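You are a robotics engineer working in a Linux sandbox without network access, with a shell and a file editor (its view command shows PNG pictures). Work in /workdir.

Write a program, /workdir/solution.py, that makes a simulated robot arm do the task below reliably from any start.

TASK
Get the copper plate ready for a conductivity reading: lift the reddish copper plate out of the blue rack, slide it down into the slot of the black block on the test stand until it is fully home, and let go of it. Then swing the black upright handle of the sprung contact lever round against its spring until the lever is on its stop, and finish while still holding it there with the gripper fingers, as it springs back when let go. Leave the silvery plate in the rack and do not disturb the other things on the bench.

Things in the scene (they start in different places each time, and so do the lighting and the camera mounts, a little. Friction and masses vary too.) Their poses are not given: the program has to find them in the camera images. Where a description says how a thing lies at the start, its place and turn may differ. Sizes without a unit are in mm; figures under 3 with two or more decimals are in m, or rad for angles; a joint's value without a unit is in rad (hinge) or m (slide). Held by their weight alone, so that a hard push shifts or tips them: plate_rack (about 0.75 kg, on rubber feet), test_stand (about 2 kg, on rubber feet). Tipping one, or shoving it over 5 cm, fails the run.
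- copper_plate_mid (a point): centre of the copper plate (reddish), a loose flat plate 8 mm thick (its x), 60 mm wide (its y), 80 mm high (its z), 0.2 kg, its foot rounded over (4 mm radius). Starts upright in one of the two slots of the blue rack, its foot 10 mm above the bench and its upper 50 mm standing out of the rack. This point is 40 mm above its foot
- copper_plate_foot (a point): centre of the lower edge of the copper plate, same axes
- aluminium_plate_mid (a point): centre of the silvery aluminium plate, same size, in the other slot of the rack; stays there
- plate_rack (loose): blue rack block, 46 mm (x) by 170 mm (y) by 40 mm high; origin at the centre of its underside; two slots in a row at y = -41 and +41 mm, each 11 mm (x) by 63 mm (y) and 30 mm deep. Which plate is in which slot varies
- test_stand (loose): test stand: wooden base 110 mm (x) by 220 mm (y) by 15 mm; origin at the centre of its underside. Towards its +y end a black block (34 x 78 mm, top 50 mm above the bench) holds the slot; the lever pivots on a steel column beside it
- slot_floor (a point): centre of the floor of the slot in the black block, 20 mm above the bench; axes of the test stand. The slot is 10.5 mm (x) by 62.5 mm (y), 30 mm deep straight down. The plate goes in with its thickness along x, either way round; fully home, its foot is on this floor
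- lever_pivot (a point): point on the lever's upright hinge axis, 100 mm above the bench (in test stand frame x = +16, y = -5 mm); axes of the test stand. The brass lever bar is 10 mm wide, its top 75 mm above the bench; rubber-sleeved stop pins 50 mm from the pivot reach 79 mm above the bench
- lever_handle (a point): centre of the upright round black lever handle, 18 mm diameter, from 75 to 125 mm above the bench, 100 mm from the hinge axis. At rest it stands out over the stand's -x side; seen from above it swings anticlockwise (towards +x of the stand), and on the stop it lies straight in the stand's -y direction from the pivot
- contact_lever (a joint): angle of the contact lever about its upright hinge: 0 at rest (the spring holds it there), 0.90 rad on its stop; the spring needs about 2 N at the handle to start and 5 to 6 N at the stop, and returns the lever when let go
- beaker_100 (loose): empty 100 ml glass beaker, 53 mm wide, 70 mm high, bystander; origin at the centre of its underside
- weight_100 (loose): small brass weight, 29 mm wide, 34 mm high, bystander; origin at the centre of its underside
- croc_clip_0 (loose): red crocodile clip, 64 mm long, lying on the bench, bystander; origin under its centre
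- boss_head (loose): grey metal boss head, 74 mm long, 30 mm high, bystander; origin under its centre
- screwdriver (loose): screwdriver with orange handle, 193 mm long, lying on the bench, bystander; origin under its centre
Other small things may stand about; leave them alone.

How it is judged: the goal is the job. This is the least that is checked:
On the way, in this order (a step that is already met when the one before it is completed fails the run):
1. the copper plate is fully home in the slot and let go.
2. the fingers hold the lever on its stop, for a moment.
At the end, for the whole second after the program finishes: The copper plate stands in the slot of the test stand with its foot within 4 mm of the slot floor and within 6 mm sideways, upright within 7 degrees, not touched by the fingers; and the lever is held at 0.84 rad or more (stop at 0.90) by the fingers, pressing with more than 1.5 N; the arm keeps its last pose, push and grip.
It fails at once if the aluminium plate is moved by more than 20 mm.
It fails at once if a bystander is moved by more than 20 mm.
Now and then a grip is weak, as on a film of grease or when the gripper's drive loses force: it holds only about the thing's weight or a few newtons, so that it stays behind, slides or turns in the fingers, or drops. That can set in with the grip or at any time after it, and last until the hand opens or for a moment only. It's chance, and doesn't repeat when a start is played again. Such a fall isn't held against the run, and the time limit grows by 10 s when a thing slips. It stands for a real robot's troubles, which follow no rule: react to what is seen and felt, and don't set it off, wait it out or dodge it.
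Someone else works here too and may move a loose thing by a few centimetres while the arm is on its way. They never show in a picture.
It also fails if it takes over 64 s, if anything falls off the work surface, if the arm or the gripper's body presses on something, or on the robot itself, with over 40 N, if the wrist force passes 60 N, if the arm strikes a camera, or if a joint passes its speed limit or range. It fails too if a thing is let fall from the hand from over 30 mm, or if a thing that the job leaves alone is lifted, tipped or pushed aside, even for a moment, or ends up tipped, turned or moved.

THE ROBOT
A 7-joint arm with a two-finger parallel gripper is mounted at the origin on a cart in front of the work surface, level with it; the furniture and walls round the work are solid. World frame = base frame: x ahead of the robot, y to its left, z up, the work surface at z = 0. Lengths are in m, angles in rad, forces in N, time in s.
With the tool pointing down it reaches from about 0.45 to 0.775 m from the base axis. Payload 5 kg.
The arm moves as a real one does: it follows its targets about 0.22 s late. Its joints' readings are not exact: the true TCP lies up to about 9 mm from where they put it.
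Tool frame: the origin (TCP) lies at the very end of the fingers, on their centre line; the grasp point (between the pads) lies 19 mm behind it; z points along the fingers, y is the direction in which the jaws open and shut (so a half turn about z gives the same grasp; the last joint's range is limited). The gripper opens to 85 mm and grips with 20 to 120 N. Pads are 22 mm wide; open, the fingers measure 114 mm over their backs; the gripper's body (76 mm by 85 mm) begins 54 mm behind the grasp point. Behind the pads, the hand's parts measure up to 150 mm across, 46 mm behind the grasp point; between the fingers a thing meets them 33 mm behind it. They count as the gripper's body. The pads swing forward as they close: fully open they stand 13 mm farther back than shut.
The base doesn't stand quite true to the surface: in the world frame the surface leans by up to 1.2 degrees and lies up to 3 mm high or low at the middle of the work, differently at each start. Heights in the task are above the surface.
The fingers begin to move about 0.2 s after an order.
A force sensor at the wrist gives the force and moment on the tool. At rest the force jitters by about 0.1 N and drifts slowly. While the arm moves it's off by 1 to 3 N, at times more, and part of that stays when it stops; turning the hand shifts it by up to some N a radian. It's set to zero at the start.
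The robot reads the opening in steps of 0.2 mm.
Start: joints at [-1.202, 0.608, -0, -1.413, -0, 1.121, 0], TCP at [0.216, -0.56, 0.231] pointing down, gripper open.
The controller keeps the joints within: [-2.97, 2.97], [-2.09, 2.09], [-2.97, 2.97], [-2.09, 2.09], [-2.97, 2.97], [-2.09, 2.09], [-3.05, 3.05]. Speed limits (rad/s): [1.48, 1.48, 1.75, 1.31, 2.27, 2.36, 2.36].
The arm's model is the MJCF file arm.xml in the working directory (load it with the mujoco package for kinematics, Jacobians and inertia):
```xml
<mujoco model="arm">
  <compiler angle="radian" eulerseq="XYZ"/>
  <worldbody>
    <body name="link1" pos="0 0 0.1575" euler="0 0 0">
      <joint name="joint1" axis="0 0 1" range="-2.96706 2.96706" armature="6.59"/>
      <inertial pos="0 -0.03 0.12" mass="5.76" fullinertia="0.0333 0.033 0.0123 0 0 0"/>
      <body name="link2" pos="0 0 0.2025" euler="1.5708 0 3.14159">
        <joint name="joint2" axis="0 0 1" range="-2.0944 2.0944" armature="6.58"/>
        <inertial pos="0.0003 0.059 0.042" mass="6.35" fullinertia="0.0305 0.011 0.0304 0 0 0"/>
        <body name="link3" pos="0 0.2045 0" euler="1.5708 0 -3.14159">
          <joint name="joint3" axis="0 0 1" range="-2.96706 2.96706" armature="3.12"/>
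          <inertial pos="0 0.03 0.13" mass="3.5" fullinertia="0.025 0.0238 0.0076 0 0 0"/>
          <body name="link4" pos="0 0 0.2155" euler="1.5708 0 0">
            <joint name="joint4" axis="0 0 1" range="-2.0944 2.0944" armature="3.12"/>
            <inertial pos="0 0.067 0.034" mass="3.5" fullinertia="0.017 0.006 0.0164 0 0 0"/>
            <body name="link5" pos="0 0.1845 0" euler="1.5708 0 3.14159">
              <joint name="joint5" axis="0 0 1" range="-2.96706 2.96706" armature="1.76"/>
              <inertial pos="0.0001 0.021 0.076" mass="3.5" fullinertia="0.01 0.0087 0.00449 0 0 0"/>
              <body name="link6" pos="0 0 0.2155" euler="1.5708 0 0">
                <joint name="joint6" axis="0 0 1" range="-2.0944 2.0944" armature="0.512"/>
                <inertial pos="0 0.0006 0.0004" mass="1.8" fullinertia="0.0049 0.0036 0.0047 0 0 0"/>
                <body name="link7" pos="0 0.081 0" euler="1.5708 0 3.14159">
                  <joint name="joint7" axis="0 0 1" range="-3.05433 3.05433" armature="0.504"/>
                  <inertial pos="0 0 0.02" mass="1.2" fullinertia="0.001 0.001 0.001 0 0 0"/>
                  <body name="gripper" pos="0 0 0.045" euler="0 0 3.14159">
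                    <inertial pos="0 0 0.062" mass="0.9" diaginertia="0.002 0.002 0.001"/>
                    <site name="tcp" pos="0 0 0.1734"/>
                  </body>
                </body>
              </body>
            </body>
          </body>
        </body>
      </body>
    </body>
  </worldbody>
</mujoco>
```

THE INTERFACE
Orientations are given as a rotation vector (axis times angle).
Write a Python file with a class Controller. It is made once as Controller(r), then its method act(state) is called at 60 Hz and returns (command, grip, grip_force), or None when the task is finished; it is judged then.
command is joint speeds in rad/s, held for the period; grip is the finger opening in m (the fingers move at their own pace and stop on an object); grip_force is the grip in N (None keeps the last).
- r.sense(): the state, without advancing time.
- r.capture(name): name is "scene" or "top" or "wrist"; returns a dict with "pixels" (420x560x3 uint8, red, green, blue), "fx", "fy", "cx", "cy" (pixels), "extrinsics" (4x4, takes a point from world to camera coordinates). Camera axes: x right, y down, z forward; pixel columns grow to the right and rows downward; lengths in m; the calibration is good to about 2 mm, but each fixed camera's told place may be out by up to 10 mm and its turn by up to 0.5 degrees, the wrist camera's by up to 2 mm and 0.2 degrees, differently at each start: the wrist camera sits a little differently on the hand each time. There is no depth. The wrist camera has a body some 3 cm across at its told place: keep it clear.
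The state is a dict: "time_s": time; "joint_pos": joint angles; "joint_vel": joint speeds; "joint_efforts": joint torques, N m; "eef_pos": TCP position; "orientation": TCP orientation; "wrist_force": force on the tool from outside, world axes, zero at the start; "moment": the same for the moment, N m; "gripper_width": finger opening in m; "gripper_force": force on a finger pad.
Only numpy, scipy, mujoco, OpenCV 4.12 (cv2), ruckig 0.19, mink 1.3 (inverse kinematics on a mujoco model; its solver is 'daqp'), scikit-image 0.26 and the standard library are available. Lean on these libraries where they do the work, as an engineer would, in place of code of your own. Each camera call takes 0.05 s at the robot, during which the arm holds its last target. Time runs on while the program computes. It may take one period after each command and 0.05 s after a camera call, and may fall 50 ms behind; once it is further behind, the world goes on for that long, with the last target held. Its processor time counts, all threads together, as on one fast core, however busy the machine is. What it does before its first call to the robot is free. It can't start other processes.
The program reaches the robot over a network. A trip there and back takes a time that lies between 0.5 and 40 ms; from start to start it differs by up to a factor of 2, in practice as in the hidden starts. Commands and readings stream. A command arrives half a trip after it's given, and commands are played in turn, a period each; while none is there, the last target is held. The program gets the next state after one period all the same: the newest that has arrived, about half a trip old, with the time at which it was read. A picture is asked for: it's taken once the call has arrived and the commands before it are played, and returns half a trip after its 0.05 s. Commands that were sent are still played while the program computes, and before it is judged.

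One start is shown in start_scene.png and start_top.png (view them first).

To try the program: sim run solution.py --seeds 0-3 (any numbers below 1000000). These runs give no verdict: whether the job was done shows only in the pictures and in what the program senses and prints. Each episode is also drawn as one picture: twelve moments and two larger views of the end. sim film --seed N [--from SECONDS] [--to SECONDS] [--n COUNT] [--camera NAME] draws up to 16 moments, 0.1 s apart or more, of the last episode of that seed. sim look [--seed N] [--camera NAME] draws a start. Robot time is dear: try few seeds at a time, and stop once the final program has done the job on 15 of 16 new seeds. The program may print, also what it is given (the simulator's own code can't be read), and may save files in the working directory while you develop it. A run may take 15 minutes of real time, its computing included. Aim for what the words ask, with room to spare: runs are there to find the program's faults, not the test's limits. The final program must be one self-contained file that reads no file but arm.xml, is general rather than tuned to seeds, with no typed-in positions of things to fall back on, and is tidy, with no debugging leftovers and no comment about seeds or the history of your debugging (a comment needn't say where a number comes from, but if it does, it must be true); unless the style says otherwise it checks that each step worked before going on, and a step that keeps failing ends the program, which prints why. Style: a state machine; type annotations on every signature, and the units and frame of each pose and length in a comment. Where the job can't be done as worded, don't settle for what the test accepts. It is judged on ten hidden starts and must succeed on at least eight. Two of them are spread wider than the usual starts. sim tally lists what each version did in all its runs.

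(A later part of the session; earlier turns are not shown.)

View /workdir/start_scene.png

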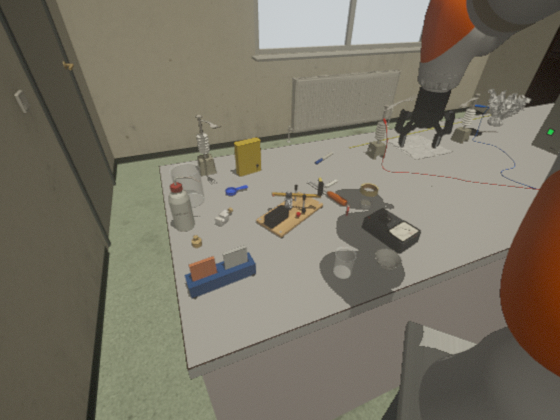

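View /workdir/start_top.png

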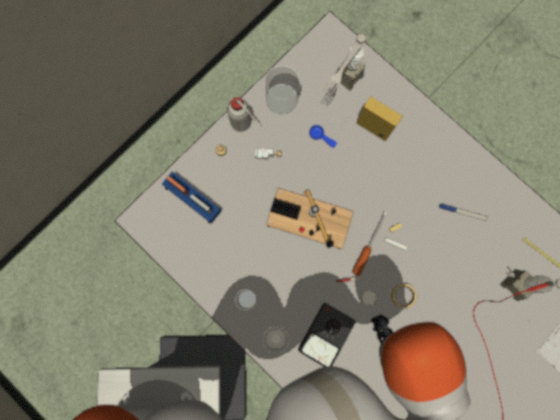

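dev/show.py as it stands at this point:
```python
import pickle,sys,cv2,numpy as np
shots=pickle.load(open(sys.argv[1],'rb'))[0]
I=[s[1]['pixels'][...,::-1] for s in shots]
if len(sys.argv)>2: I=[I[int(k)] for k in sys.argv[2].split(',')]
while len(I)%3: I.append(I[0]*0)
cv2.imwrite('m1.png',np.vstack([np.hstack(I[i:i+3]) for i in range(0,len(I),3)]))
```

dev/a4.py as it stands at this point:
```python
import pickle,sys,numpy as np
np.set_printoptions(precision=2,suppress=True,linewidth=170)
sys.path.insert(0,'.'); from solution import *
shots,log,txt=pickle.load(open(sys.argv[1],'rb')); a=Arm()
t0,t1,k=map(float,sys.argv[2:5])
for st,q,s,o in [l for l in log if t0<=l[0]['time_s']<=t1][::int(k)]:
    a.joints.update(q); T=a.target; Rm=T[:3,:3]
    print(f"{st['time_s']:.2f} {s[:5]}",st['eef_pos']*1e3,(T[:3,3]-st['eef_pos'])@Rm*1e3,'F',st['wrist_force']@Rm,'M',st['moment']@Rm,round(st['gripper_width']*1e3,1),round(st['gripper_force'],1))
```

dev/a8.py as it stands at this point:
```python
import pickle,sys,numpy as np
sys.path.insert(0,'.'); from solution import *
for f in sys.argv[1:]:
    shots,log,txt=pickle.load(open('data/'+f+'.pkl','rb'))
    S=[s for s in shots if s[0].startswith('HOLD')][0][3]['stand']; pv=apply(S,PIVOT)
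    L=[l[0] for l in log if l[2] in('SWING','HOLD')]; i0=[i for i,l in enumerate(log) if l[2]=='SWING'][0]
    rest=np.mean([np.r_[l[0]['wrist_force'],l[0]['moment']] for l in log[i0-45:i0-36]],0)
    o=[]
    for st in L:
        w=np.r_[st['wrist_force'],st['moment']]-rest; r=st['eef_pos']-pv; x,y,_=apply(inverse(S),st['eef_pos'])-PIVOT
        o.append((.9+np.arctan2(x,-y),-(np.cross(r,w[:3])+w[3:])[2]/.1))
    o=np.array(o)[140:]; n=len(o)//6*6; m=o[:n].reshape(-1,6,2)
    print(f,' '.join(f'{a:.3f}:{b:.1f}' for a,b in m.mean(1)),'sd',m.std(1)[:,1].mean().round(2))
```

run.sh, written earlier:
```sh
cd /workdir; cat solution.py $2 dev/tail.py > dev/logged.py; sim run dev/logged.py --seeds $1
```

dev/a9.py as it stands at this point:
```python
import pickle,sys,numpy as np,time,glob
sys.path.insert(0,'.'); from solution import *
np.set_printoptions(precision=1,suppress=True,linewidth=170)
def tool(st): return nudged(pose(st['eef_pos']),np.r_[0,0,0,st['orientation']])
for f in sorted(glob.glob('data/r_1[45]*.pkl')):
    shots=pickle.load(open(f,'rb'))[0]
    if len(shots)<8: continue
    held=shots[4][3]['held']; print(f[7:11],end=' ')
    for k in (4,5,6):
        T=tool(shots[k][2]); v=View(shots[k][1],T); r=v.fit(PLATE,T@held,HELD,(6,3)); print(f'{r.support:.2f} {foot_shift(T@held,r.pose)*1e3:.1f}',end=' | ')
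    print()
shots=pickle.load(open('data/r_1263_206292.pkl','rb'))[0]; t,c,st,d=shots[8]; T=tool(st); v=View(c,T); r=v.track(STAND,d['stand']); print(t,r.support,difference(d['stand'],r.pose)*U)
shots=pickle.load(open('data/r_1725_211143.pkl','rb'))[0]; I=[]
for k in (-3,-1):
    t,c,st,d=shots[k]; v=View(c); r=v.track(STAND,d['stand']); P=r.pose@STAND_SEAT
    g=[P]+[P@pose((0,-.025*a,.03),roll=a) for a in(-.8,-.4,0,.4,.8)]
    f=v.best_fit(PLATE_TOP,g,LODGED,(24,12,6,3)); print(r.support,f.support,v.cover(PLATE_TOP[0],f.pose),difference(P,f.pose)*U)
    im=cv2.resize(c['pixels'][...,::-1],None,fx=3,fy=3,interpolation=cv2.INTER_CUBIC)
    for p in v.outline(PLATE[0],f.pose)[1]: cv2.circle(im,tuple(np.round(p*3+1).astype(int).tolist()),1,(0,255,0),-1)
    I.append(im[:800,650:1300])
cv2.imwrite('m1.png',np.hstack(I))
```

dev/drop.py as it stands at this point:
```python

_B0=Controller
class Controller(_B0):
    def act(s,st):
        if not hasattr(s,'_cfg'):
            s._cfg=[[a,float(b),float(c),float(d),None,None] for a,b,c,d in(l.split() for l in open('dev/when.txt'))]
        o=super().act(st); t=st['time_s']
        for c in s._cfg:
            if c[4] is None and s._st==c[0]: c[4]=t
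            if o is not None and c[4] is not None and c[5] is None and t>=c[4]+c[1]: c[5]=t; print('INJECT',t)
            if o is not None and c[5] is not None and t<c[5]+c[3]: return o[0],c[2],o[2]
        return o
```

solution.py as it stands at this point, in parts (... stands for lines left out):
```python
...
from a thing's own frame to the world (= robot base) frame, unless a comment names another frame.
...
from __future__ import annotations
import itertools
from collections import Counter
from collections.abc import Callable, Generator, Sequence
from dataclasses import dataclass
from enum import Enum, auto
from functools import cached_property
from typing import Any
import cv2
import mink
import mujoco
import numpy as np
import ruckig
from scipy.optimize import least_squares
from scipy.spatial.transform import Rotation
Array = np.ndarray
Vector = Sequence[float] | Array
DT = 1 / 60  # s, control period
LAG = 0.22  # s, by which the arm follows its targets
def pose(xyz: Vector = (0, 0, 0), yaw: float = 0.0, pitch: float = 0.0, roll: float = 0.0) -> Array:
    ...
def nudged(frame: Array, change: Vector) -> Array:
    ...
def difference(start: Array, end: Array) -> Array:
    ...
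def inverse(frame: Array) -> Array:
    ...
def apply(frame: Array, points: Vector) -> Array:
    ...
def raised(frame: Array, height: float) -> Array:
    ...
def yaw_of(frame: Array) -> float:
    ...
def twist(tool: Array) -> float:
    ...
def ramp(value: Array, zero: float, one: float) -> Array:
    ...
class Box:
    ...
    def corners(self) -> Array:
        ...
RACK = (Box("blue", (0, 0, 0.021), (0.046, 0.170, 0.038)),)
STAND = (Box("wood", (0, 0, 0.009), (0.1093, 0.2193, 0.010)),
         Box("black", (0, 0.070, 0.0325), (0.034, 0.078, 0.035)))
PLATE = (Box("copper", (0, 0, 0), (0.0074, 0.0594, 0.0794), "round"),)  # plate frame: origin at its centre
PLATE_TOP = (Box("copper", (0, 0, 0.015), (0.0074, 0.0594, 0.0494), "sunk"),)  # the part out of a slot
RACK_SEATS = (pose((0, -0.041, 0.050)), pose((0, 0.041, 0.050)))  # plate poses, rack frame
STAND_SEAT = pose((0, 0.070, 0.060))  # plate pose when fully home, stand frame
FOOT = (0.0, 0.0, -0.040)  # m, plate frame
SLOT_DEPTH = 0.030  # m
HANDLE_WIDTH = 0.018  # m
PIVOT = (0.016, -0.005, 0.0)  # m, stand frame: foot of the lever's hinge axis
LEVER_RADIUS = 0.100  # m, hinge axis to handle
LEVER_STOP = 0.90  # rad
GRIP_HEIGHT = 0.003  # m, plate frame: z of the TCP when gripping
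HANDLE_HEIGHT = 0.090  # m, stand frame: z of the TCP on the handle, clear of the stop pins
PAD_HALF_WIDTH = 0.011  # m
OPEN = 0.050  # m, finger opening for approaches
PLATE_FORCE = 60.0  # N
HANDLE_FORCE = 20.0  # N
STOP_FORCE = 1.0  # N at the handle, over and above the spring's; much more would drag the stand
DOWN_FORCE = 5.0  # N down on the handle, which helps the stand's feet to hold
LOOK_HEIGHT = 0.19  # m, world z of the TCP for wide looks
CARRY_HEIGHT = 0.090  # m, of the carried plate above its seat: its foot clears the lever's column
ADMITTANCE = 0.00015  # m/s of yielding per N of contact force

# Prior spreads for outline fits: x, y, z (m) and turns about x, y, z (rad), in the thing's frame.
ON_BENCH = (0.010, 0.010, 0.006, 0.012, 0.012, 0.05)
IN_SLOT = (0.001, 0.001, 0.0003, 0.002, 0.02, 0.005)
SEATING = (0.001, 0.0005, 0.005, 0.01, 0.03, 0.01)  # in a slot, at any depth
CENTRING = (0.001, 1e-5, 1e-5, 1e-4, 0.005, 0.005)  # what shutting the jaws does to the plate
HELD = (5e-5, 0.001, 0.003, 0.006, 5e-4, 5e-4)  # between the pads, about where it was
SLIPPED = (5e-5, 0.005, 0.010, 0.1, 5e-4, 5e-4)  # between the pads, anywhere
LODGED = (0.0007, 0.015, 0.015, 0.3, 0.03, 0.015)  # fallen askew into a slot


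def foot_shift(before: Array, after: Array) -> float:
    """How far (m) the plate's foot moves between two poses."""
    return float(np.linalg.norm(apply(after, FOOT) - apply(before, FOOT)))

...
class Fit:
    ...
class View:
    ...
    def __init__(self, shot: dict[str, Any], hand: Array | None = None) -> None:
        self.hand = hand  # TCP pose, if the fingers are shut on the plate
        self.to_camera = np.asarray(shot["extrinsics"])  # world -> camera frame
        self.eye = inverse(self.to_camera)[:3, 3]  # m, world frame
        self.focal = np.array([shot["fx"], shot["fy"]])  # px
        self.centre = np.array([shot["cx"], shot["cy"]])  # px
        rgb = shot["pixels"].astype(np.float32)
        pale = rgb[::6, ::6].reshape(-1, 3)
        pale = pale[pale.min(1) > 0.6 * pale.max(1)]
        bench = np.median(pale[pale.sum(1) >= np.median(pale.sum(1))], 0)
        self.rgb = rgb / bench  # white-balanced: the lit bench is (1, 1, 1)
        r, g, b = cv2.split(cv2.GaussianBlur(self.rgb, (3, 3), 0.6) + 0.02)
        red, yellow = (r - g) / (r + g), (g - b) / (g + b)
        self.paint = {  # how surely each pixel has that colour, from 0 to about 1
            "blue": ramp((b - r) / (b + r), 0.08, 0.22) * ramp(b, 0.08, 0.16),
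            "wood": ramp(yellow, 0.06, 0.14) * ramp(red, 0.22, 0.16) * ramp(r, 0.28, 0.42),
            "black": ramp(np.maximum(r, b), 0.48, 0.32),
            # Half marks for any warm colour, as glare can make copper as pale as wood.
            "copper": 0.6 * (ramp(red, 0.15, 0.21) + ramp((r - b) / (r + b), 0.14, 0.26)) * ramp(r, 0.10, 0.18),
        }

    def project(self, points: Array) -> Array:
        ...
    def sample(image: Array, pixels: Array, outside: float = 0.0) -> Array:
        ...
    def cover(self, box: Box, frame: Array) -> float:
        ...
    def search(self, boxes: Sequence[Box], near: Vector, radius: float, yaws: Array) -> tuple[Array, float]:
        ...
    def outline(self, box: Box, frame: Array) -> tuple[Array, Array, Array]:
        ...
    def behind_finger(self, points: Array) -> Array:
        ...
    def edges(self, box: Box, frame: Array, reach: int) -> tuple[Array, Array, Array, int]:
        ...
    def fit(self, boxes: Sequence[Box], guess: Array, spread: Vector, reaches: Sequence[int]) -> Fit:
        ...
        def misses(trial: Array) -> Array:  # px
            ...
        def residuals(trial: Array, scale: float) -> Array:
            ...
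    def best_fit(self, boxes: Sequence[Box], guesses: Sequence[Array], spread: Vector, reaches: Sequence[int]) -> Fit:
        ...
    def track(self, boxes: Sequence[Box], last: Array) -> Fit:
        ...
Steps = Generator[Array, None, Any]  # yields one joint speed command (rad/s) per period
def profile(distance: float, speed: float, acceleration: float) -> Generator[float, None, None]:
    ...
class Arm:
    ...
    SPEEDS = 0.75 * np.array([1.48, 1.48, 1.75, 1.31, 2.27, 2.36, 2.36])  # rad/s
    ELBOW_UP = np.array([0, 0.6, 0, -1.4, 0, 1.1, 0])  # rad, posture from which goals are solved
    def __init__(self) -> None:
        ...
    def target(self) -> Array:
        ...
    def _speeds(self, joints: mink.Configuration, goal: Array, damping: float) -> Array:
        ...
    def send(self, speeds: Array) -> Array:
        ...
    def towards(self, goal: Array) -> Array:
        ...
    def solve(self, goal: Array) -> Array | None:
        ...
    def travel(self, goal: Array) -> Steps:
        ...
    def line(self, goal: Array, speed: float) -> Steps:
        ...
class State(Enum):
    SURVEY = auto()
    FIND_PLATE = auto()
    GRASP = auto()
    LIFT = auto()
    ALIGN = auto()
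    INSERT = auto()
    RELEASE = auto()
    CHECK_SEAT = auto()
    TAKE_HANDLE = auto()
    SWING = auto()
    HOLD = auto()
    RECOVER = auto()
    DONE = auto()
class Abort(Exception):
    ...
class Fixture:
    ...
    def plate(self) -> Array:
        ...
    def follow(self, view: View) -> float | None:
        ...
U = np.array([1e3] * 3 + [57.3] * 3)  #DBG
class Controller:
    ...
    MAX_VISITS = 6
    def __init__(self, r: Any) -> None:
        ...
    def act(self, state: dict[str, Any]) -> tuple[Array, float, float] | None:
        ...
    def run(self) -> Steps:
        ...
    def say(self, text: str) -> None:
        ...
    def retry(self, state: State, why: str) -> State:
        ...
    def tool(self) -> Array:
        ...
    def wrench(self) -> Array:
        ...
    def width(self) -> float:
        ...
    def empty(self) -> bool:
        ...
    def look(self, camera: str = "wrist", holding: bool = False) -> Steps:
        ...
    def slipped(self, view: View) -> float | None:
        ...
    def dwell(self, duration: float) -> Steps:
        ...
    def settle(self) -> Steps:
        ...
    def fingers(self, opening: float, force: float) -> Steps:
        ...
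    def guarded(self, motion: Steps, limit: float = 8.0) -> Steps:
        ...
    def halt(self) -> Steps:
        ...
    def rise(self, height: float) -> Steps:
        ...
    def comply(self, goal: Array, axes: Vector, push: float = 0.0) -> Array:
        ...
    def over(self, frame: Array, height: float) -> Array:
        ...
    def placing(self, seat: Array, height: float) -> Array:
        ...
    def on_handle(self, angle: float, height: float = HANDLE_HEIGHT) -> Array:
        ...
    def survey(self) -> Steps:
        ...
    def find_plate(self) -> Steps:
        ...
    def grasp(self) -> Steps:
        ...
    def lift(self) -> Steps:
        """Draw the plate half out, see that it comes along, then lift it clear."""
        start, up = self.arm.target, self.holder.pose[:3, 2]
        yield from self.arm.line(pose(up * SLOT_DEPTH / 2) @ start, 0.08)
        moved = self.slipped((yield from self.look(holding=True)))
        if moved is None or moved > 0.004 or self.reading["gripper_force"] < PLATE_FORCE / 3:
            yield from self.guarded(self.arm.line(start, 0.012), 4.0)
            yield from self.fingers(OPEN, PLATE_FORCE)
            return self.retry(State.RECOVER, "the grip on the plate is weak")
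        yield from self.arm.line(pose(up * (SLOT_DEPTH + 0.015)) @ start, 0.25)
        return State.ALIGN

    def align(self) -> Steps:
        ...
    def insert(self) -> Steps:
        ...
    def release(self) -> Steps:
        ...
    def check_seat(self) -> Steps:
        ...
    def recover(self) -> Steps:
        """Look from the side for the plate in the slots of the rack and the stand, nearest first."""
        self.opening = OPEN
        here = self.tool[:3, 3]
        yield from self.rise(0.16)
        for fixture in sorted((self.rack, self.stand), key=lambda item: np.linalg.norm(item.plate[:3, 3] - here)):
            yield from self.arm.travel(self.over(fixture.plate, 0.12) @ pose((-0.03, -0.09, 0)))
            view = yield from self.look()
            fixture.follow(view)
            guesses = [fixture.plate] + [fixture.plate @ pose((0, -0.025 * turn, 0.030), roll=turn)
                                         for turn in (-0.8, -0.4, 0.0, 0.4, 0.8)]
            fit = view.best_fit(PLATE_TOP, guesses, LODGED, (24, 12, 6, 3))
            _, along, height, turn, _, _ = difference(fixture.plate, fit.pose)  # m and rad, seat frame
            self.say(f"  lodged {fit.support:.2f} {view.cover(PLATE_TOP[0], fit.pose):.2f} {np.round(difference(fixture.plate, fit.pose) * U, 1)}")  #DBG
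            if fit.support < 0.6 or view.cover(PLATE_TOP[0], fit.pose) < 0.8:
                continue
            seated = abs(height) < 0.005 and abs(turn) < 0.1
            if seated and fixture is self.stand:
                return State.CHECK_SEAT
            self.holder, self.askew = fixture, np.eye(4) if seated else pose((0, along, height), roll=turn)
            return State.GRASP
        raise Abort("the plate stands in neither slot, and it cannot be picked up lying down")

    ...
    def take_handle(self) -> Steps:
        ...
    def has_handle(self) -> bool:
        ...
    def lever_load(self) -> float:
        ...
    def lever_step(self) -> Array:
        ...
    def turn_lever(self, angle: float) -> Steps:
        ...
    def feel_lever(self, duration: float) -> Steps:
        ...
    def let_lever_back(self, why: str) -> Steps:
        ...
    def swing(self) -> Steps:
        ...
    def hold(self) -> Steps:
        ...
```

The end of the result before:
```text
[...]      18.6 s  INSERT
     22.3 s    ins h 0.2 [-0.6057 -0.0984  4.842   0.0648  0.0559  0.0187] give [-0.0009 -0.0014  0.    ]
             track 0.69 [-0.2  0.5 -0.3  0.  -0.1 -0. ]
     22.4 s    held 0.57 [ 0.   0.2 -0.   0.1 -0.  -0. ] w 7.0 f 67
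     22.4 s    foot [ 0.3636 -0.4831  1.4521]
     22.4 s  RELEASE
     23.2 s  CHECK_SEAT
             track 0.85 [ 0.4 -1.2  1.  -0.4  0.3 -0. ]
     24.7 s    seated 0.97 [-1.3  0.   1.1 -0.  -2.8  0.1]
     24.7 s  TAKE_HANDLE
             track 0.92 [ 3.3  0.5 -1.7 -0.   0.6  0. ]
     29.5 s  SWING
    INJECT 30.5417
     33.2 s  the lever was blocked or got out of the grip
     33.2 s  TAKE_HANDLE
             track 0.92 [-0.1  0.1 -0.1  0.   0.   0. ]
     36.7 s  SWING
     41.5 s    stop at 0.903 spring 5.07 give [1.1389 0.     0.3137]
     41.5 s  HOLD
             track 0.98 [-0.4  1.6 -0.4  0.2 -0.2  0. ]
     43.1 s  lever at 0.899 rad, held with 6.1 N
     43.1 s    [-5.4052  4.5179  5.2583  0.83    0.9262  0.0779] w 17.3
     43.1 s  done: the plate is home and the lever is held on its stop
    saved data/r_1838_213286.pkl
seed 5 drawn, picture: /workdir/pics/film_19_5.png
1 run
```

```bash
cd /workdir; python dev/show.py data/r_1817_212593.pkl 5,6,7; python - <<'E'
import pickle,numpy as np
log=pickle.load(open('data/r_1838_213286.pkl','rb'))[1]
for l in log:
    f=np.linalg.norm(l[0]['wrist_force'])
    if f>14: print(round(l[0]['time_s'],2),l[2],round(f,1),end='; ')
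E
python dev/a4.py data/r_1838_213286.pkl 17.1 18.7 4;  python dev/a8.py r_1838_213286 | tail -c 700
```

View /workdir/m1.png

```text
7.26 LIFT 16.6; 7.28 LIFT 23.8; 7.29 LIFT 30.3; 7.31 LIFT 35.2; 7.33 LIFT 35.3; 7.34 LIFT 33.1; 7.36 LIFT 30.5; 7.38 LIFT 27.8; 7.39 LIFT 24.9; 7.41 LIFT 22.8; 7.42 LIFT 20.4; 7.44 LIFT 18.5; 7.46 LIFT 16.5; 7.47 LIFT 14.9; 17.11 ALIGN [ 602.29 -250.18  153.  ] [-0.19 -0.89 -0.04] F [-0.13 -0.57  1.86] M [ 0.04 -0.    0.01] 7.2 59.8
17.18 ALIGN [ 602.66 -250.33  152.98] [-0.09 -0.49 -0.06] F [-0.16 -0.73  1.78] M [ 0.05 -0.01  0.01] 7.2 59.8
17.30 ALIGN [ 602.93 -250.47  152.96] [-0.09 -0.31 -0.16] F [-0.16 -0.47  1.59] M [ 0.04 -0.02  0.01] 7.2 59.8
17.37 ALIGN [ 602.99 -250.5   152.97] [-0.58 -1.5  -1.04] F [-0.04 -0.26  1.71] M [ 0.03 -0.02  0.  ] 7.2 59.8
17.43 ALIGN [ 603.15 -250.49  153.03] [-1.37 -3.77 -2.64] F [-0.18 -0.08  1.83] M [ 0.02 -0.02  0.01] 7.2 59.8
17.50 ALIGN [ 603.67 -250.66  153.37] [-1.88 -5.22 -3.64] F [0.02 0.18 1.66] M [ 0.02 -0.01  0.  ] 7.2 59.8
17.57 ALIGN [ 604.9  -250.97  154.2 ] [-1.62 -4.51 -3.15] F [0.61 0.15 1.77] M [ 0.03 -0.   -0.  ] 7.2 59.8
17.63 ALIGN [ 606.43 -251.34  155.2 ] [-1.09 -3.03 -2.  ] F [ 0.3  -0.2   1.69] M [ 0.05 -0.01  0.01] 7.2 59.8
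17.70 ALIGN [ 607.67 -251.63  156.03] [-0.64 -1.84  0.53] F [ 0.18 -0.39  2.38] M [ 0.04 -0.02  0.02] 7.2 59.8
17.77 ALIGN [ 608.47 -251.83  156.44] [-0.37 -1.08  5.6 ] F [-0.51 -0.3   2.14] M [ 0.04 -0.01  0.01] 7.2 59.8
17.83 ALIGN [ 609.   -251.99  156.03] [-0.21 -0.57 12.41] F [ 0.01 -0.24  1.47] M [ 0.03 -0.01  0.  ] 7.2 59.8
17.90 ALIGN [ 609.29 -252.07  154.03] [-0.11 -0.3  18.39] F [ 0.45 -0.79  1.38] M [ 0.04 -0.02  0.01] 7.2 59.8
17.97 ALIGN [ 609.48 -252.14  150.08] [-0.07 -0.14 22.44] F [ 0.12 -0.36  1.67] M [ 0.04 -0.01  0.01] 7.2 59.8
18.03 ALIGN [ 609.6  -252.17  144.51] [-0.04 -0.05 24.83] F [-1.3  -0.18 -0.38] M [ 0.04 -0.01  0.01] 7.8 18.0
18.10 ALIGN [ 609.66 -252.18  137.9 ] [-0.02 -0.02 25.09] F [-1.03 -0.61  0.86] M [ 0.03 -0.01  0.02] 7.8 14.9
18.17 ALIGN [ 609.7  -252.18  130.7 ] [-0.   -0.01 22.01] F [ 0.15 -0.47  0.84] M [ 0.03 -0.02  0.01] 7.0 65.1
18.23 ALIGN [ 609.69 -252.19  123.64] [-0.01 -0.02 16.22] F [0.28 0.24 2.35] M [ 0.05 -0.02  0.01] 7.0 65.1
18.30 ALIGN [ 609.66 -252.16  117.63] [-0.01 -0.07 10.28] F [0.2  0.78 3.3 ] M [ 0.03 -0.01  0.  ] 7.0 65.1
18.37 ALIGN [ 609.62 -252.13  113.32] [-0.01 -0.13  5.96] F [0.05 0.34 2.13] M [ 0.03 -0.01  0.01] 7.0 65.1
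18.43 ALIGN [ 609.62 -252.15  110.67] [-0.02 -0.12  3.31] F [-0.36 -0.75  2.15] M [ 0.04 -0.01  0.01] 7.0 65.1
18.50 ALIGN [ 609.64 -252.15  109.16] [-0.02 -0.11  1.8 ] F [ 0.06 -1.1   2.17] M [ 0.03 -0.02  0.01] 7.0 65.1
18.57 ALIGN [ 609.66 -252.14  108.3 ] [-0.   -0.09  0.94] F [-0.44 -0.69  2.09] M [ 0.04 -0.01  0.  ] 7.0 65.1
.7 -0.001:-0.1 -0.000:-0.1 -0.000:-0.1 -0.002:1.5 -0.002:2.2 -0.002:2.3 0.003:2.4 0.014:2.4 0.034:2.5 0.063:2.8 0.097:2.5 0.135:2.7 0.174:3.1 0.213:3.5 0.253:3.4 0.293:4.0 0.333:3.9 0.373:3.8 0.413:3.6 0.452:2.8 0.492:3.6 0.532:3.6 0.572:3.4 0.612:4.3 0.652:4.9 0.692:4.8 0.731:4.7 0.765:4.5 0.791:5.1 0.809:4.7 0.818:4.9 0.823:5.0 0.824:5.1 0.825:5.1 0.825:5.1 0.825:5.1 0.825:5.1 0.826:5.0 0.828:4.9 0.831:4.9 0.834:5.0 0.838:5.0 0.842:5.0 0.846:5.0 0.850:4.9 0.854:4.9 0.858:4.7 0.862:5.1 0.866:5.1 0.870:5.0 0.874:5.2 0.877:6.3 0.880:7.8 0.881:7.2 0.881:6.4 0.880:5.9 0.880:5.6 0.880:5.5 0.880:5.5 0.880:5.6 0.880:5.7 0.880:6.0 0.880:6.1 0.880:6.1 0.880:6.1 0.880:6.1 0.880:6.1 0.880:6.1 sd 0.21
```

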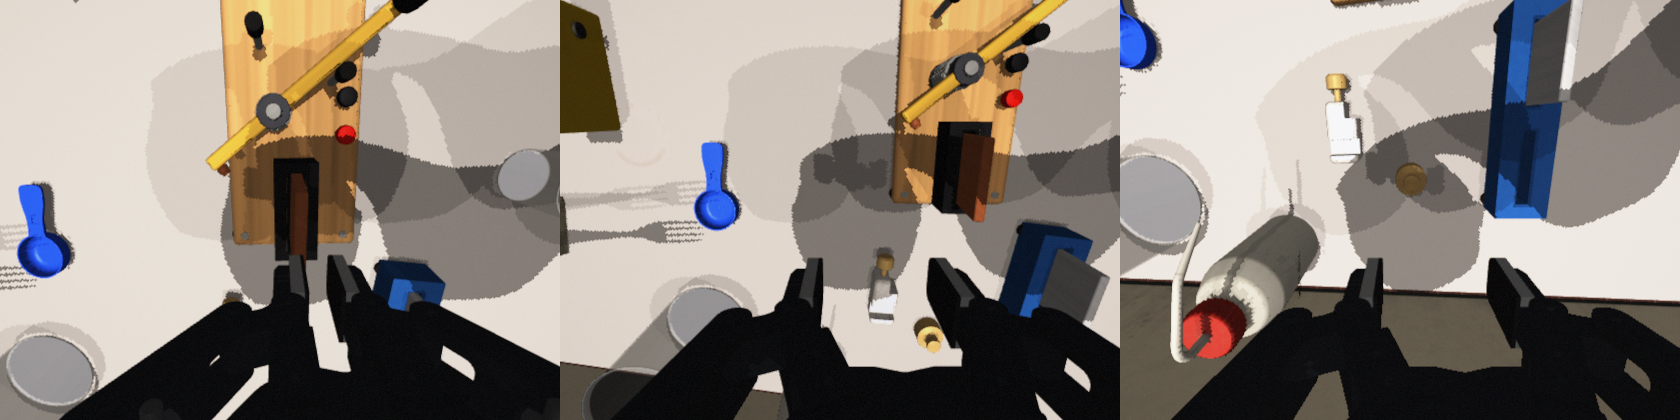

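```bash
cd /workdir; cp solution.py dev/prev.py; python - <<'E'
s=open('solution.py').read()
def rep(a,b):
    global s
    assert s.count(a)==1,(a,s.count(a)); s=s.replace(a,b)
rep('''            # Half marks for any warm colour, as glare can make copper as pale as wood.
            "copper": 0.6 * (ramp(red, 0.15, 0.21) + ramp((r - b) / (r + b), 0.14, 0.26)) * ramp(r, 0.10, 0.18),
''','''            # Graded: copper is redder than wood in the same light, but glare pales it and shade reddens both.
            "copper": (2 * ramp(red, 0.10, 0.45) + 0.6 * ramp((r - b) / (r + b), 0.14, 0.26)) * ramp(r, 0.06, 0.12),
''')
rep("from 0 to about 1","0 for not at all, 1 for surely")
rep('''            yield from self.arm.travel(self.over(fixture.plate, 0.12) @ pose((-0.03, -0.09, 0)))
''','''            sides = [self.over(fixture.plate, 0.13) @ pose((-0.02, side, 0)) for side in (-0.08, 0.11)]
            yield from self.arm.travel(min(sides, key=lambda side: np.linalg.norm(side[:2, 3])))
''')
rep('''            yield from self.guarded(self.arm.line(start, 0.012), 4.0)
''','''            hanging = 0.0 if moved is None else SLOT_DEPTH / 2 - moved  # m, foot above where it stood
            if hanging > 0.003:
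                yield from self.guarded(self.arm.line(pose(-up * (hanging - 0.002)) @ self.arm.target, 0.02), 4.0)
''')
open('solution.py','w').write(s)
E
cat > dev/a10.py <<'E'
import pickle,sys,numpy as np,time,glob
sys.path.insert(0,'.'); from solution import *
np.set_printoptions(precision=1,suppress=True,linewidth=170)
I=[]
for f,k in (('r_1817_212593',6),('r_1838_213286',5),('r_1817_212593',7)):
    t,c,st,d=pickle.load(open(f'data/{f}.pkl','rb'))[0][k]; v=View(c)
    P=v.track(STAND,d['stand']).pose@STAND_SEAT if k==6 else v.track(RACK,d['rack']).pose@d['seat']
    g=[P]+[P@pose((0,-.025*a,.03),roll=a) for a in(-.8,-.4,0,.4,.8)]
    for gg in g:
        f=v.fit(PLATE_TOP,gg,LODGED,(24,12,6,3)); print(round(f.support,2),round(v.cover(PLATE_TOP[0],f.pose),2),difference(P,f.pose)*U)
    f=v.fit(PLATE_TOP,P,SEATING,(8,4,3)); print('seat',round(f.support,2),difference(P,f.pose)*U)
    I.append(np.vstack([c['pixels'][...,::-1],np.dstack([np.clip(v.paint['copper']*100,0,255).astype(np.uint8)]*3)]))
cv2.imwrite('m1.png',np.hstack(I))
E
python dev/a10.py; python dev/a9.py | head -12; python dev/a10.py >/dev/null
```

View /workdir/m1.png

```text
0.47 1.33 [ 0.1  0.7 10.4 -0.4  0.   0. ]
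0.05 0.39 [ -0.   21.6  26.9 -45.3   0.1   0.1]
0.64 1.37 [  0.4  -5.7  18.8 -91.5  -2.4  -1. ]
0.46 1.31 [ 0.2  3.7 10.9  0.2  0.3 -0.1]
0.53 1.03 [  0.1 -29.6  10.6   0.3   0.2  -0.2]
0.55 1.03 [  0.1 -24.3  10.6   0.5   0.2  -0.2]
seat 0.49 [-0.2  0.4  8.5 -0.1 -1.  -0.1]
1.0 1.67 [ 0.4  0.8 -1.  -0.1  0.7  0.2]
0.98 1.67 [  0.   -9.   11.6 -89.2  -1.1  -0.3]
1.0 1.67 [  0.   -9.   11.7 -89.1  -1.2  -0.3]
1.0 1.67 [ 0.3  0.8 -0.6 -0.2  0.5  0.1]
0.4 1.0 [ -0.1 -10.8  11.6  83.5  -1.5  -0.3]
1.0 1.67 [ 0.1 11.5 11.3 88.8 -0.9  0.4]
seat 1.0 [ 0.8  0.5 -1.7 -0.2  0.7  0.1]
0.0 0.0 [ 0. -0.  0. -0. -0.  0.]
0.0 0.0 [  0.   20.   30.  -45.8  -0.    0. ]
0.0 0.0 [  0.   10.   30.  -22.9  -0.    0. ]
0.0 0.0 [ 0. -0. 30. -0. -0.  0.]
0.0 0.0 [  0.  -10.   30.   22.9   0.    0. ]
0.0 0.0 [  0.  -20.   30.   45.8   0.    0. ]
seat 0.0 [ 0. -0.  0. -0. -0.  0.]
1433 0.79 0.6 | 0.82 0.3 | 0.80 0.3 | 
1434 0.77 0.6 | 0.66 0.5 | 0.72 0.5 | 
1435 0.79 0.3 | 0.85 0.5 | 0.84 0.7 | 
1551 0.81 0.4 | 0.73 0.5 | 0.79 0.3 | 
1552 0.80 0.1 | 0.83 0.2 | 0.82 0.4 | 
1554 0.78 0.5 | 0.85 0.3 | 0.83 0.5 | 
1556 0.83 0.4 | 0.86 0.6 | 0.83 0.6 | 
1583 0.76 0.3 | 0.71 0.3 | 0.72 0.8 | 
1586 0.79 0.3 | 0.91 0.4 | 0.86 0.5 | 
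1589 0.79 0.4 | 0.85 0.2 | 0.83 0.4 | 
1593 0.80 0.2 | 0.85 0.6 | 0.89 0.5 | 
INSERT 14.1 0.6900584795321637 [-0.1  0.6 -0.6  0.2 -0.  -0. ]
```

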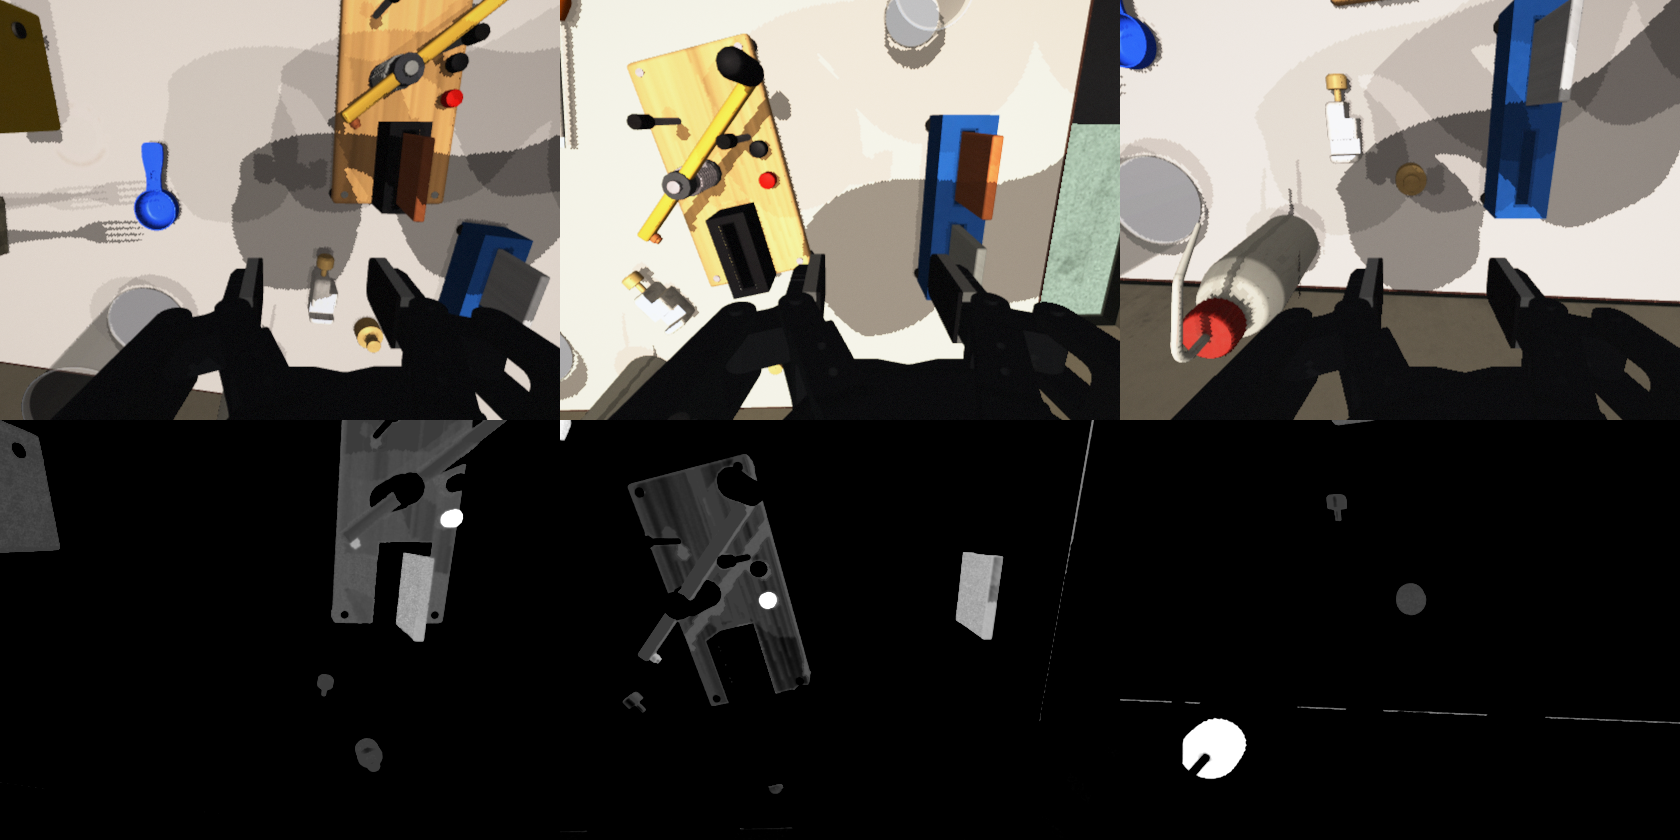

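```bash
cd /workdir; cat > dev/a11.py <<'E'
import pickle,sys,numpy as np,time,glob
sys.path.insert(0,'.'); from solution import *
np.set_printoptions(precision=1,suppress=True,linewidth=170)
I=[]
for k,x0 in ((5,230),(6,340)):
    t,c,st,d=pickle.load(open('data/r_1817_212593.pkl','rb'))[0][k]; v=View(c)
    P=v.track(STAND,d['stand']).pose@STAND_SEAT
    im=cv2.resize((255*(c['pixels'][...,::-1]/255)**.55).astype(np.uint8),None,fx=6,fy=6,interpolation=cv2.INTER_CUBIC)
    for p in v.outline(PLATE_TOP[0],P)[1]: cv2.circle(im,tuple(np.round(p*6+2.5).astype(int).tolist()),2,(0,255,0),-1)
    I.append(im[600:1700,x0*6:x0*6+750])
cv2.imwrite('m1.png',np.hstack(I))
E
python dev/a11.py; sim film --seed 7 --from 8.4 --to 9.5 --n 8 --camera scene
```

View /workdir/m1.png

```text
picture: /workdir/pics/part_0_7.png
```

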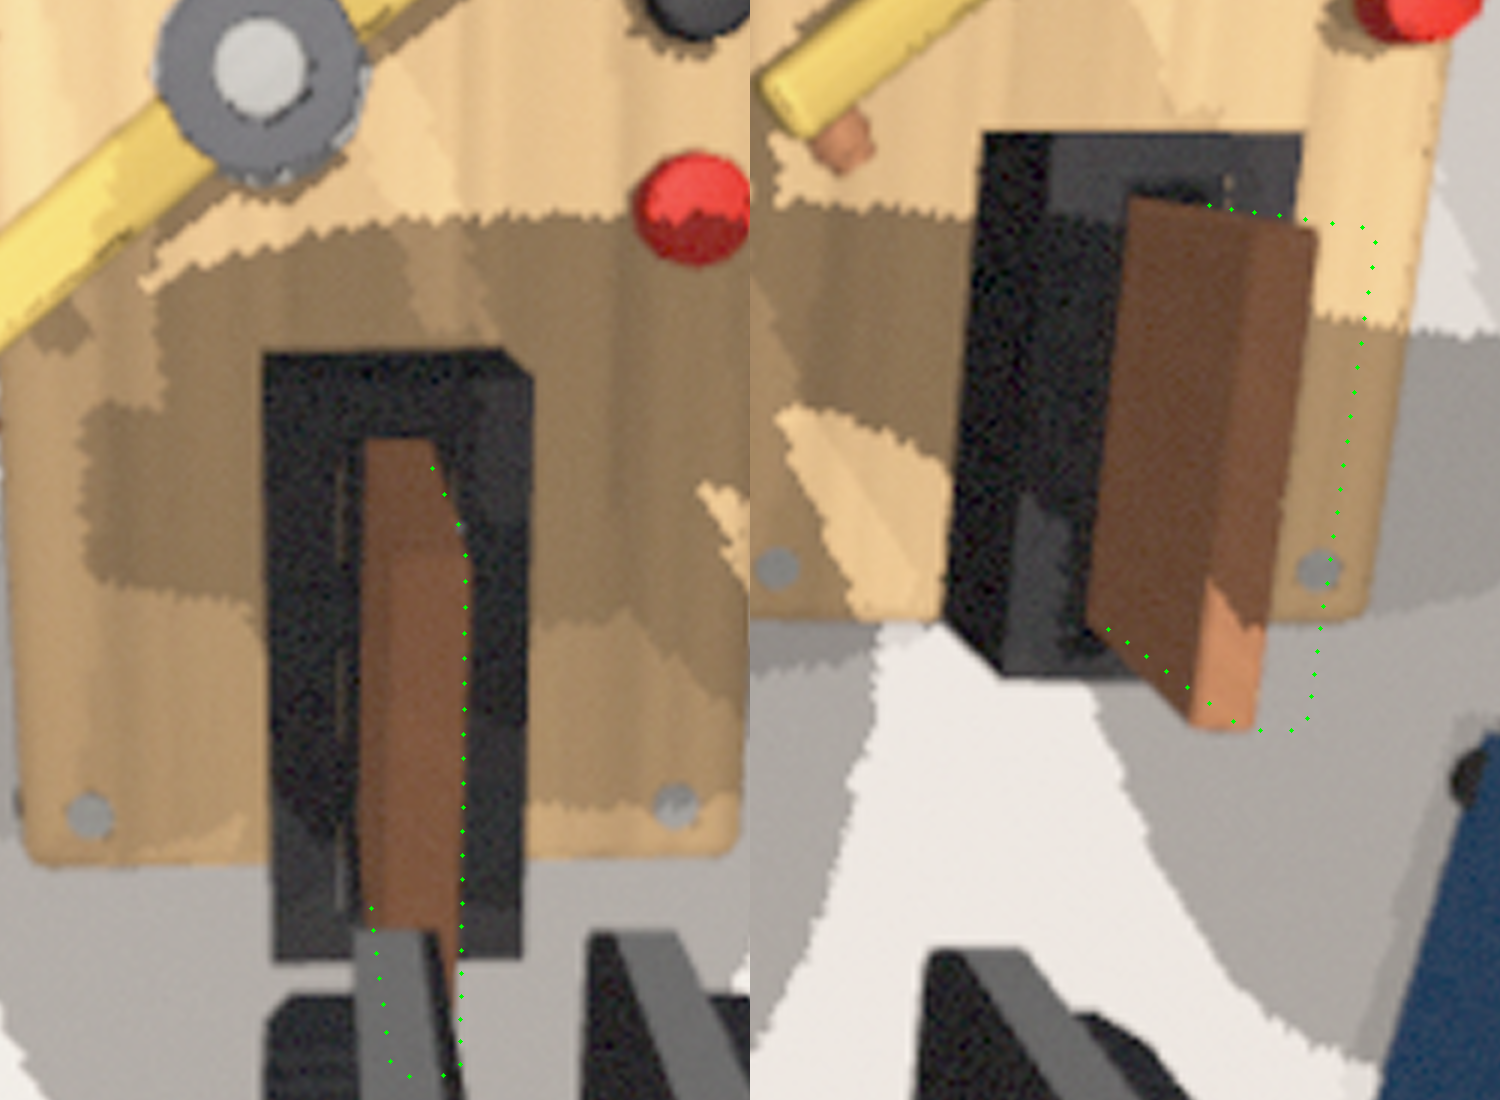

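```bash
cd /workdir; python - <<'E'
s=open('solution.py').read()
def rep(a,b):
    global s
    assert s.count(a)==1,(a,s.count(a)); s=s.replace(a,b)
rep('''"copper": (2 * ramp(red, 0.10, 0.45) + 0.6 * ramp((r - b) / (r + b), 0.14, 0.26)) * ramp(r, 0.06, 0.12),''','''"copper": (2 * ramp(red, 0.10, 0.45) + 0.7 * ramp(-blue, 0.14, 0.26)) ** 2 * ramp(r, 0.06, 0.12),''')
rep("red, yellow = (r - g) / (r + g), (g - b) / (g + b)","red, yellow, blue = (r - g) / (r + g), (g - b) / (g + b), (b - r) / (b + r)")
rep("ramp((b - r) / (b + r), 0.08, 0.22)","ramp(blue, 0.08, 0.22)")
rep("0 for not at all, 1 for surely","from 0 upwards")
rep("SEATING = (0.001, 0.0005, 0.005, 0.01, 0.03, 0.01)","SEATING = (0.002, 0.0005, 0.005, 0.01, 0.05, 0.01)")
rep("LODGED = (0.0007, 0.015, 0.015, 0.3, 0.03, 0.015)","LODGED = (0.002, 0.015, 0.015, 0.3, 0.05, 0.015)")
rep("view.cover(PLATE_TOP[0], fit.pose) < 0.8:","view.cover(PLATE_TOP[0], fit.pose) < 1.2:")
rep('''            fit = view.best_fit(PLATE_TOP, guesses, LODGED, (24, 12, 6, 3))
''','''            fits = [view.fit(PLATE_TOP, guess, LODGED, (24, 12, 6, 3)) for guess in guesses]
            # A plate on its side has much the same outline, but is too wide for the slot.
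            fit = max(fits, key=lambda item: item.support * (abs(difference(fixture.plate, item.pose)[3]) < 1.1))
''')
rep("if fit.support < 0.6 or view","if fit.support < 0.6 or abs(turn) > 1.1 or view")
open('solution.py','w').write(s)
E
python dev/a10.py | head -14; python dev/a9.py | head -12; cat > dev/a12.py <<'E'
import pickle,sys,numpy as np,time,glob
sys.path.insert(0,'.'); from solution import *
np.set_printoptions(precision=1,suppress=True,linewidth=170)
for f in sorted(glob.glob('data/r_1[45]*.pkl')):
    shots=pickle.load(open(f,'rb'))[0]
    if len(shots)<8: continue
    v=View(shots[1][1]); K=shots[2][3]['rack']; print([round(v.cover(PLATE_TOP[0],K@s),2) for s in RACK_SEATS],end=' ')
    v=View(shots[7][1]); P=shots[8][3]['stand']@STAND_SEAT; r=v.fit(PLATE_TOP,P,SEATING,(8,4,3)); print(round(r.support,2),difference(P,r.pose)*U,end=' ')
    P=P@pose((0,0,-.008)); r=v.fit(PLATE_TOP,P,SEATING,(8,4,3)); print('if 8 high:',round(r.support,2),difference(P,r.pose)*U)
E
python dev/a12.py
```

```text
0.97 2.92 [ 2.8 -0.1 -1.7 -0.6  3.9  0.1]
0.07 0.38 [  0.3  30.5  24.3 -56.2   0.3  -0.1]
0.19 2.22 [  0.7  11.1   3.4 -55.9   3.9  -0.7]
0.5 2.29 [ 1.6  0.5 13.9 -0.3  0.7 -0.1]
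0.53 1.6 [  0.4 -29.8  11.8  -0.    0.7   0. ]
0.52 1.6 [  0.6 -29.3  11.2   0.7  -0.2  -0.4]
seat 0.97 [ 2.8  0.  -1.  -0.1  4.4 -0.1]
1.0 3.15 [ 1.   0.5 -1.7 -0.3  0.4  0.1]
1.0 3.14 [  0.2  -9.   11.3 -89.2  -1.2  -0.2]
1.0 3.15 [  0.   -9.   11.7 -89.1  -1.3  -0.2]
1.0 3.15 [ 0.9  0.6 -1.2 -0.4  0.1  0.1]
0.98 3.15 [ 0.1 11.4 11.6 87.7 -1.5  0.1]
0.98 3.15 [ 0.5 11.2 10.5 88.6 -1.   0.3]
seat 1.0 [ 1.2  0.4 -2.2 -0.2  0.4  0.1]
1433 0.79 0.6 | 0.82 0.3 | 0.82 0.3 | 
1434 0.77 0.6 | 0.66 0.5 | 0.72 0.5 | 
1435 0.79 0.3 | 0.85 0.5 | 0.84 0.7 | 
1551 0.81 0.4 | 0.71 0.3 | 0.81 0.2 | 
1552 0.80 0.1 | 0.83 0.2 | 0.80 0.4 | 
1554 0.78 0.5 | 0.86 0.3 | 0.83 0.5 | 
1556 0.83 0.4 | 0.86 0.6 | 0.81 0.6 | 
1583 0.61 0.3 | 0.65 0.3 | 0.81 0.3 | 
1586 0.79 0.3 | 0.91 0.4 | 0.86 0.5 | 
1589 0.81 0.4 | 0.85 0.2 | 0.84 0.4 | 
1593 0.80 0.2 | 0.85 0.5 | 0.89 0.5 | 
INSERT 14.1 0.6900584795321637 [-0.1  0.6 -0.6  0.2 -0.  -0. ]
[0.0, 3.17] 0.97 [-1.5 -0.   0.5  0.  -2.5 -0. ] if 8 high: 0.97 [-1.6  0.1  7.8 -0.1 -2.5 -0.1]
[0.0, 2.76] 1.0 [-1.7  0.   0.6 -0.  -3.6 -0. ] if 8 high: 1.0 [-1.7  0.1  7.9 -0.1 -3.7 -0.1]
[2.82, 0.0] 1.0 [-1.4  0.1  1.4 -0.1 -3.5  0.2] if 8 high: 1.0 [-1.4  0.3  8.7 -0.1 -3.6  0.1]
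[0.0, 0.96] 0.94 [-1.6  0.1  1.1 -0.  -3.5  0.1] if 8 high: 0.94 [-1.6  0.2  8.5 -0.1 -3.5  0.1]
[0.0, 1.99] 1.0 [-1.5  0.   0.6 -0.  -2.3  0.1] if 8 high: 0.97 [-1.4  0.2  7.2 -0.1 -2.6 -0. ]
[3.01, 0.0] 1.0 [-1.6 -0.   0.2  0.  -3.  -0.1] if 8 high: 1.0 [-1.7  0.1  7.5 -0.1 -3.  -0.1]
[0.0, 3.36] 1.0 [-1.7  0.   0.1 -0.  -3.3  0.1] if 8 high: 1.0 [-1.7  0.1  7.5 -0.1 -3.4  0.1]
[0.0, 1.72] 0.97 [-1.3  0.1  1.2 -0.  -2.   0.1] if 8 high: 0.94 [-1.3  0.2  8.6 -0.1 -2.1  0.1]
[3.1, 0.0] 1.0 [ 1.9 -0.   0.   0.   1.8 -0.1] if 8 high: 1.0 [ 1.8  0.1  7.4 -0.1  1.7 -0.2]
[3.11, 0.0] 1.0 [-1.6 -0.   0.3  0.  -2.5 -0. ] if 8 high: 1.0 [-1.6  0.1  7.6 -0.1 -2.6 -0. ]
[3.72, 0.0] 0.97 [-1.7  0.1  1.2 -0.  -3.7  0.1] if 8 high: 0.97 [-1.7  0.2  8.6 -0.1 -3.7  0. ]
```

```bash
cd /workdir; cat > dev/lodge.py <<'E'

_B0=Controller
class Controller(_B0):
    def insert(s):
        if not hasattr(s,'_did'):
            s._did=1; dy=float(open('dev/when.txt').read())
            yield from s.arm.line(s.placing(s.stand.plate@pose((0,dy,0)),SLOT_DEPTH+.010),.05); yield from s.settle()
            yield from s.fingers(.03,60); yield from s.dwell(.5)
            return State.RECOVER
        return (yield from super().insert())
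E
echo 0.009 > dev/when.txt; bash dev/run.sh 6 dev/lodge.py | tee o1 | sed -n '1,2p;22,200p'; echo -0.009 > dev/when.txt; bash dev/run.sh 10 dev/lodge.py | tee o2| sed -n '1,2p;22,200p'
```

```text
seed 6: ran (50.27 s, 0.45 s of it while the program computed)
  peaks (forces smoothed over 0.04 s; joint_speed as a share of its limit): {'wrist_N': 10.33, 'joint_speed': 0.71}
     14.4 s    lodged 0.92 3.17 [-0.2 -4.5  4.3 51.4 -1.7 -0.1]
     14.4 s  GRASP
             track 0.82 [ 0.2 -0.1 -1.1 -0.5 -1.  -0. ]
     18.2 s    held 0.83 [-0.   0.2  3.5  0.   0.   0. ] w 7.2 f 61
     18.2 s  LIFT
     19.0 s    held 0.84 [-0.  -9.2 -8.8  2.9 -0.  -0. ] w 8.0 f 4
     20.0 s  the grip on the plate is weak
     20.0 s  RECOVER
             track 0.64 [-0.1  0.1  0.9  0.3  0.8 -0.1]
     22.1 s    lodged 0.97 3.16 [ 0.6 -4.9  6.1 52.  -1.2  0.3]
     22.1 s  GRASP
             track 0.83 [ 0.1 -0.1 -0.9 -0.2 -0.8  0.1]
     25.9 s    held 0.80 [-0.  -1.6  1.9 -1.3  0.   0. ] w 7.2 f 61
     25.9 s  LIFT
     26.7 s    held 0.86 [ 0.  -0.  -0.1 -0.  -0.   0. ] w 7.2 f 61
     27.2 s  ALIGN
             track 0.68 [1.1 2.9 0.8 0.6 0.1 0. ]
     29.5 s    held 0.90 [-0.  -0.1 -0.1 -0.  -0.   0. ] w 7.2 f 61
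             track 0.65 [-0.4 -0.1 -1.  -0.1  0.   0.1]
     30.8 s    held 0.88 [ 0.  -0.1 -0.1 -0.  -0.   0. ] w 7.2 f 61
     30.8 s  INSERT
     34.5 s    ins h 0.6 [-0.222   0.6053  4.0675 -0.2377  0.253  -0.0458] give [0.3914 0.     0.    ]
             track 0.65 [-0.3  0.1 -0.4 -0.2 -0.3  0. ]
     34.6 s    held 0.73 [-0.  -0.3  0.   0.2  0.   0. ] w 7.2 f 62
     34.6 s    foot [ 0.4616 -0.5567  2.1357]
     34.6 s  RELEASE
     35.3 s  CHECK_SEAT
             track 0.87 [-0.4 -2.9  1.1 -0.3  0.3 -0.2]
     37.2 s    seated 1.00 [-1.5  0.1  1.5 -0.1 -3.4  0.2]
     37.2 s  TAKE_HANDLE
             track 0.81 [ 1.  -2.1 -0.9  0.2  0.7 -0. ]
     42.0 s  SWING
     47.2 s    stop at 0.917 spring 4.89 give [ 0.8551  0.     -0.0519]
     47.2 s  HOLD
             track 1.03 [ 0.6  1.1 -0.9 -0.2 -0.3  0. ]
     48.8 s  lever at 0.903 rad, held with 6.0 N
     48.8 s    [-3.7888  2.9627  5.3285  0.6232  0.8034 -0.1476] w 17.3
     48.8 s  done: the plate is home and the lever is held on its stop
    saved data/r_2045_214904.pkl
seed 6 drawn, picture: /workdir/pics/film_20_6.png
1 run
seed 10: ran (42.33 s, 0.48 s of it while the program computed)
  peaks (forces smoothed over 0.04 s; joint_speed as a share of its limit): {'wrist_N': 9.59, 'joint_speed': 0.71}
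     14.1 s    lodged 1.00 3.16 [  0.5   4.   10.1 -52.3  -0.4  -0.6]
     14.1 s  GRASP
             track 0.84 [ 0.4  0.1 -1.9 -0.4 -0.6  0.1]
     18.0 s    held 0.72 [ 0.   0.8  0.6  0.1  0.  -0. ] w 7.2 f 61
     18.0 s  LIFT
     18.7 s    held 0.70 [ 0.   0.8  0.6  0.1 -0.  -0. ] w 7.2 f 61
     19.3 s  ALIGN
             track 0.86 [-0.7 -0.5 -0.3 -0.1  0.2 -0.1]
     21.4 s    held 0.89 [ 0.   3.5  0.2  4.1 -0.  -0. ] w 7.2 f 64
             track 0.78 [-0.1  0.6 -0.3  0.1 -0.   0. ]
     22.9 s    held 0.76 [ 0.  -0.   0.1  0.  -0.  -0. ] w 7.2 f 64
     22.9 s  INSERT
     26.5 s    ins h 1.0 [-1.4484 -1.2233  4.8985  0.0466  0.1074  0.0239] give [0.0015 0.0004 0.    ]
             track 0.70 [-0.2  0.7 -0.4  0.3 -0.3 -0.1]
     26.6 s    held 0.47 [-0.   5.9  6.5 12.9  0.  -0. ] w 7.2 f 66
     26.6 s    foot [ 0.3754 14.1679  9.4019]
     26.6 s  RELEASE
     27.4 s  CHECK_SEAT
             track 0.86 [ 1.2 -0.9  1.3 -0.1  0.2  0.1]
     29.2 s    seated 0.97 [-1.6  0.1  1.2 -0.  -3.8  0.1]
     29.2 s  TAKE_HANDLE
             track 0.84 [-2.2 -1.8 -1.   0.2  0.6  0.1]
     34.1 s  SWING
     39.3 s    stop at 0.918 spring 4.52 give [-1.1048  0.      0.307 ]
     39.3 s  HOLD
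             track 0.99 [ 0.4 -1.1 -0.8 -0.  -0.1 -0. ]
     40.9 s  lever at 0.904 rad, held with 5.6 N
     40.9 s    [-3.8826  2.844   4.559   0.5459  0.8705 -0.0963] w 17.3
     40.9 s  done: the plate is home and the lever is held on its stop
    saved data/r_2073_215542.pkl
seed 10 drawn, picture: /workdir/pics/film_21_10.png
1 run
```

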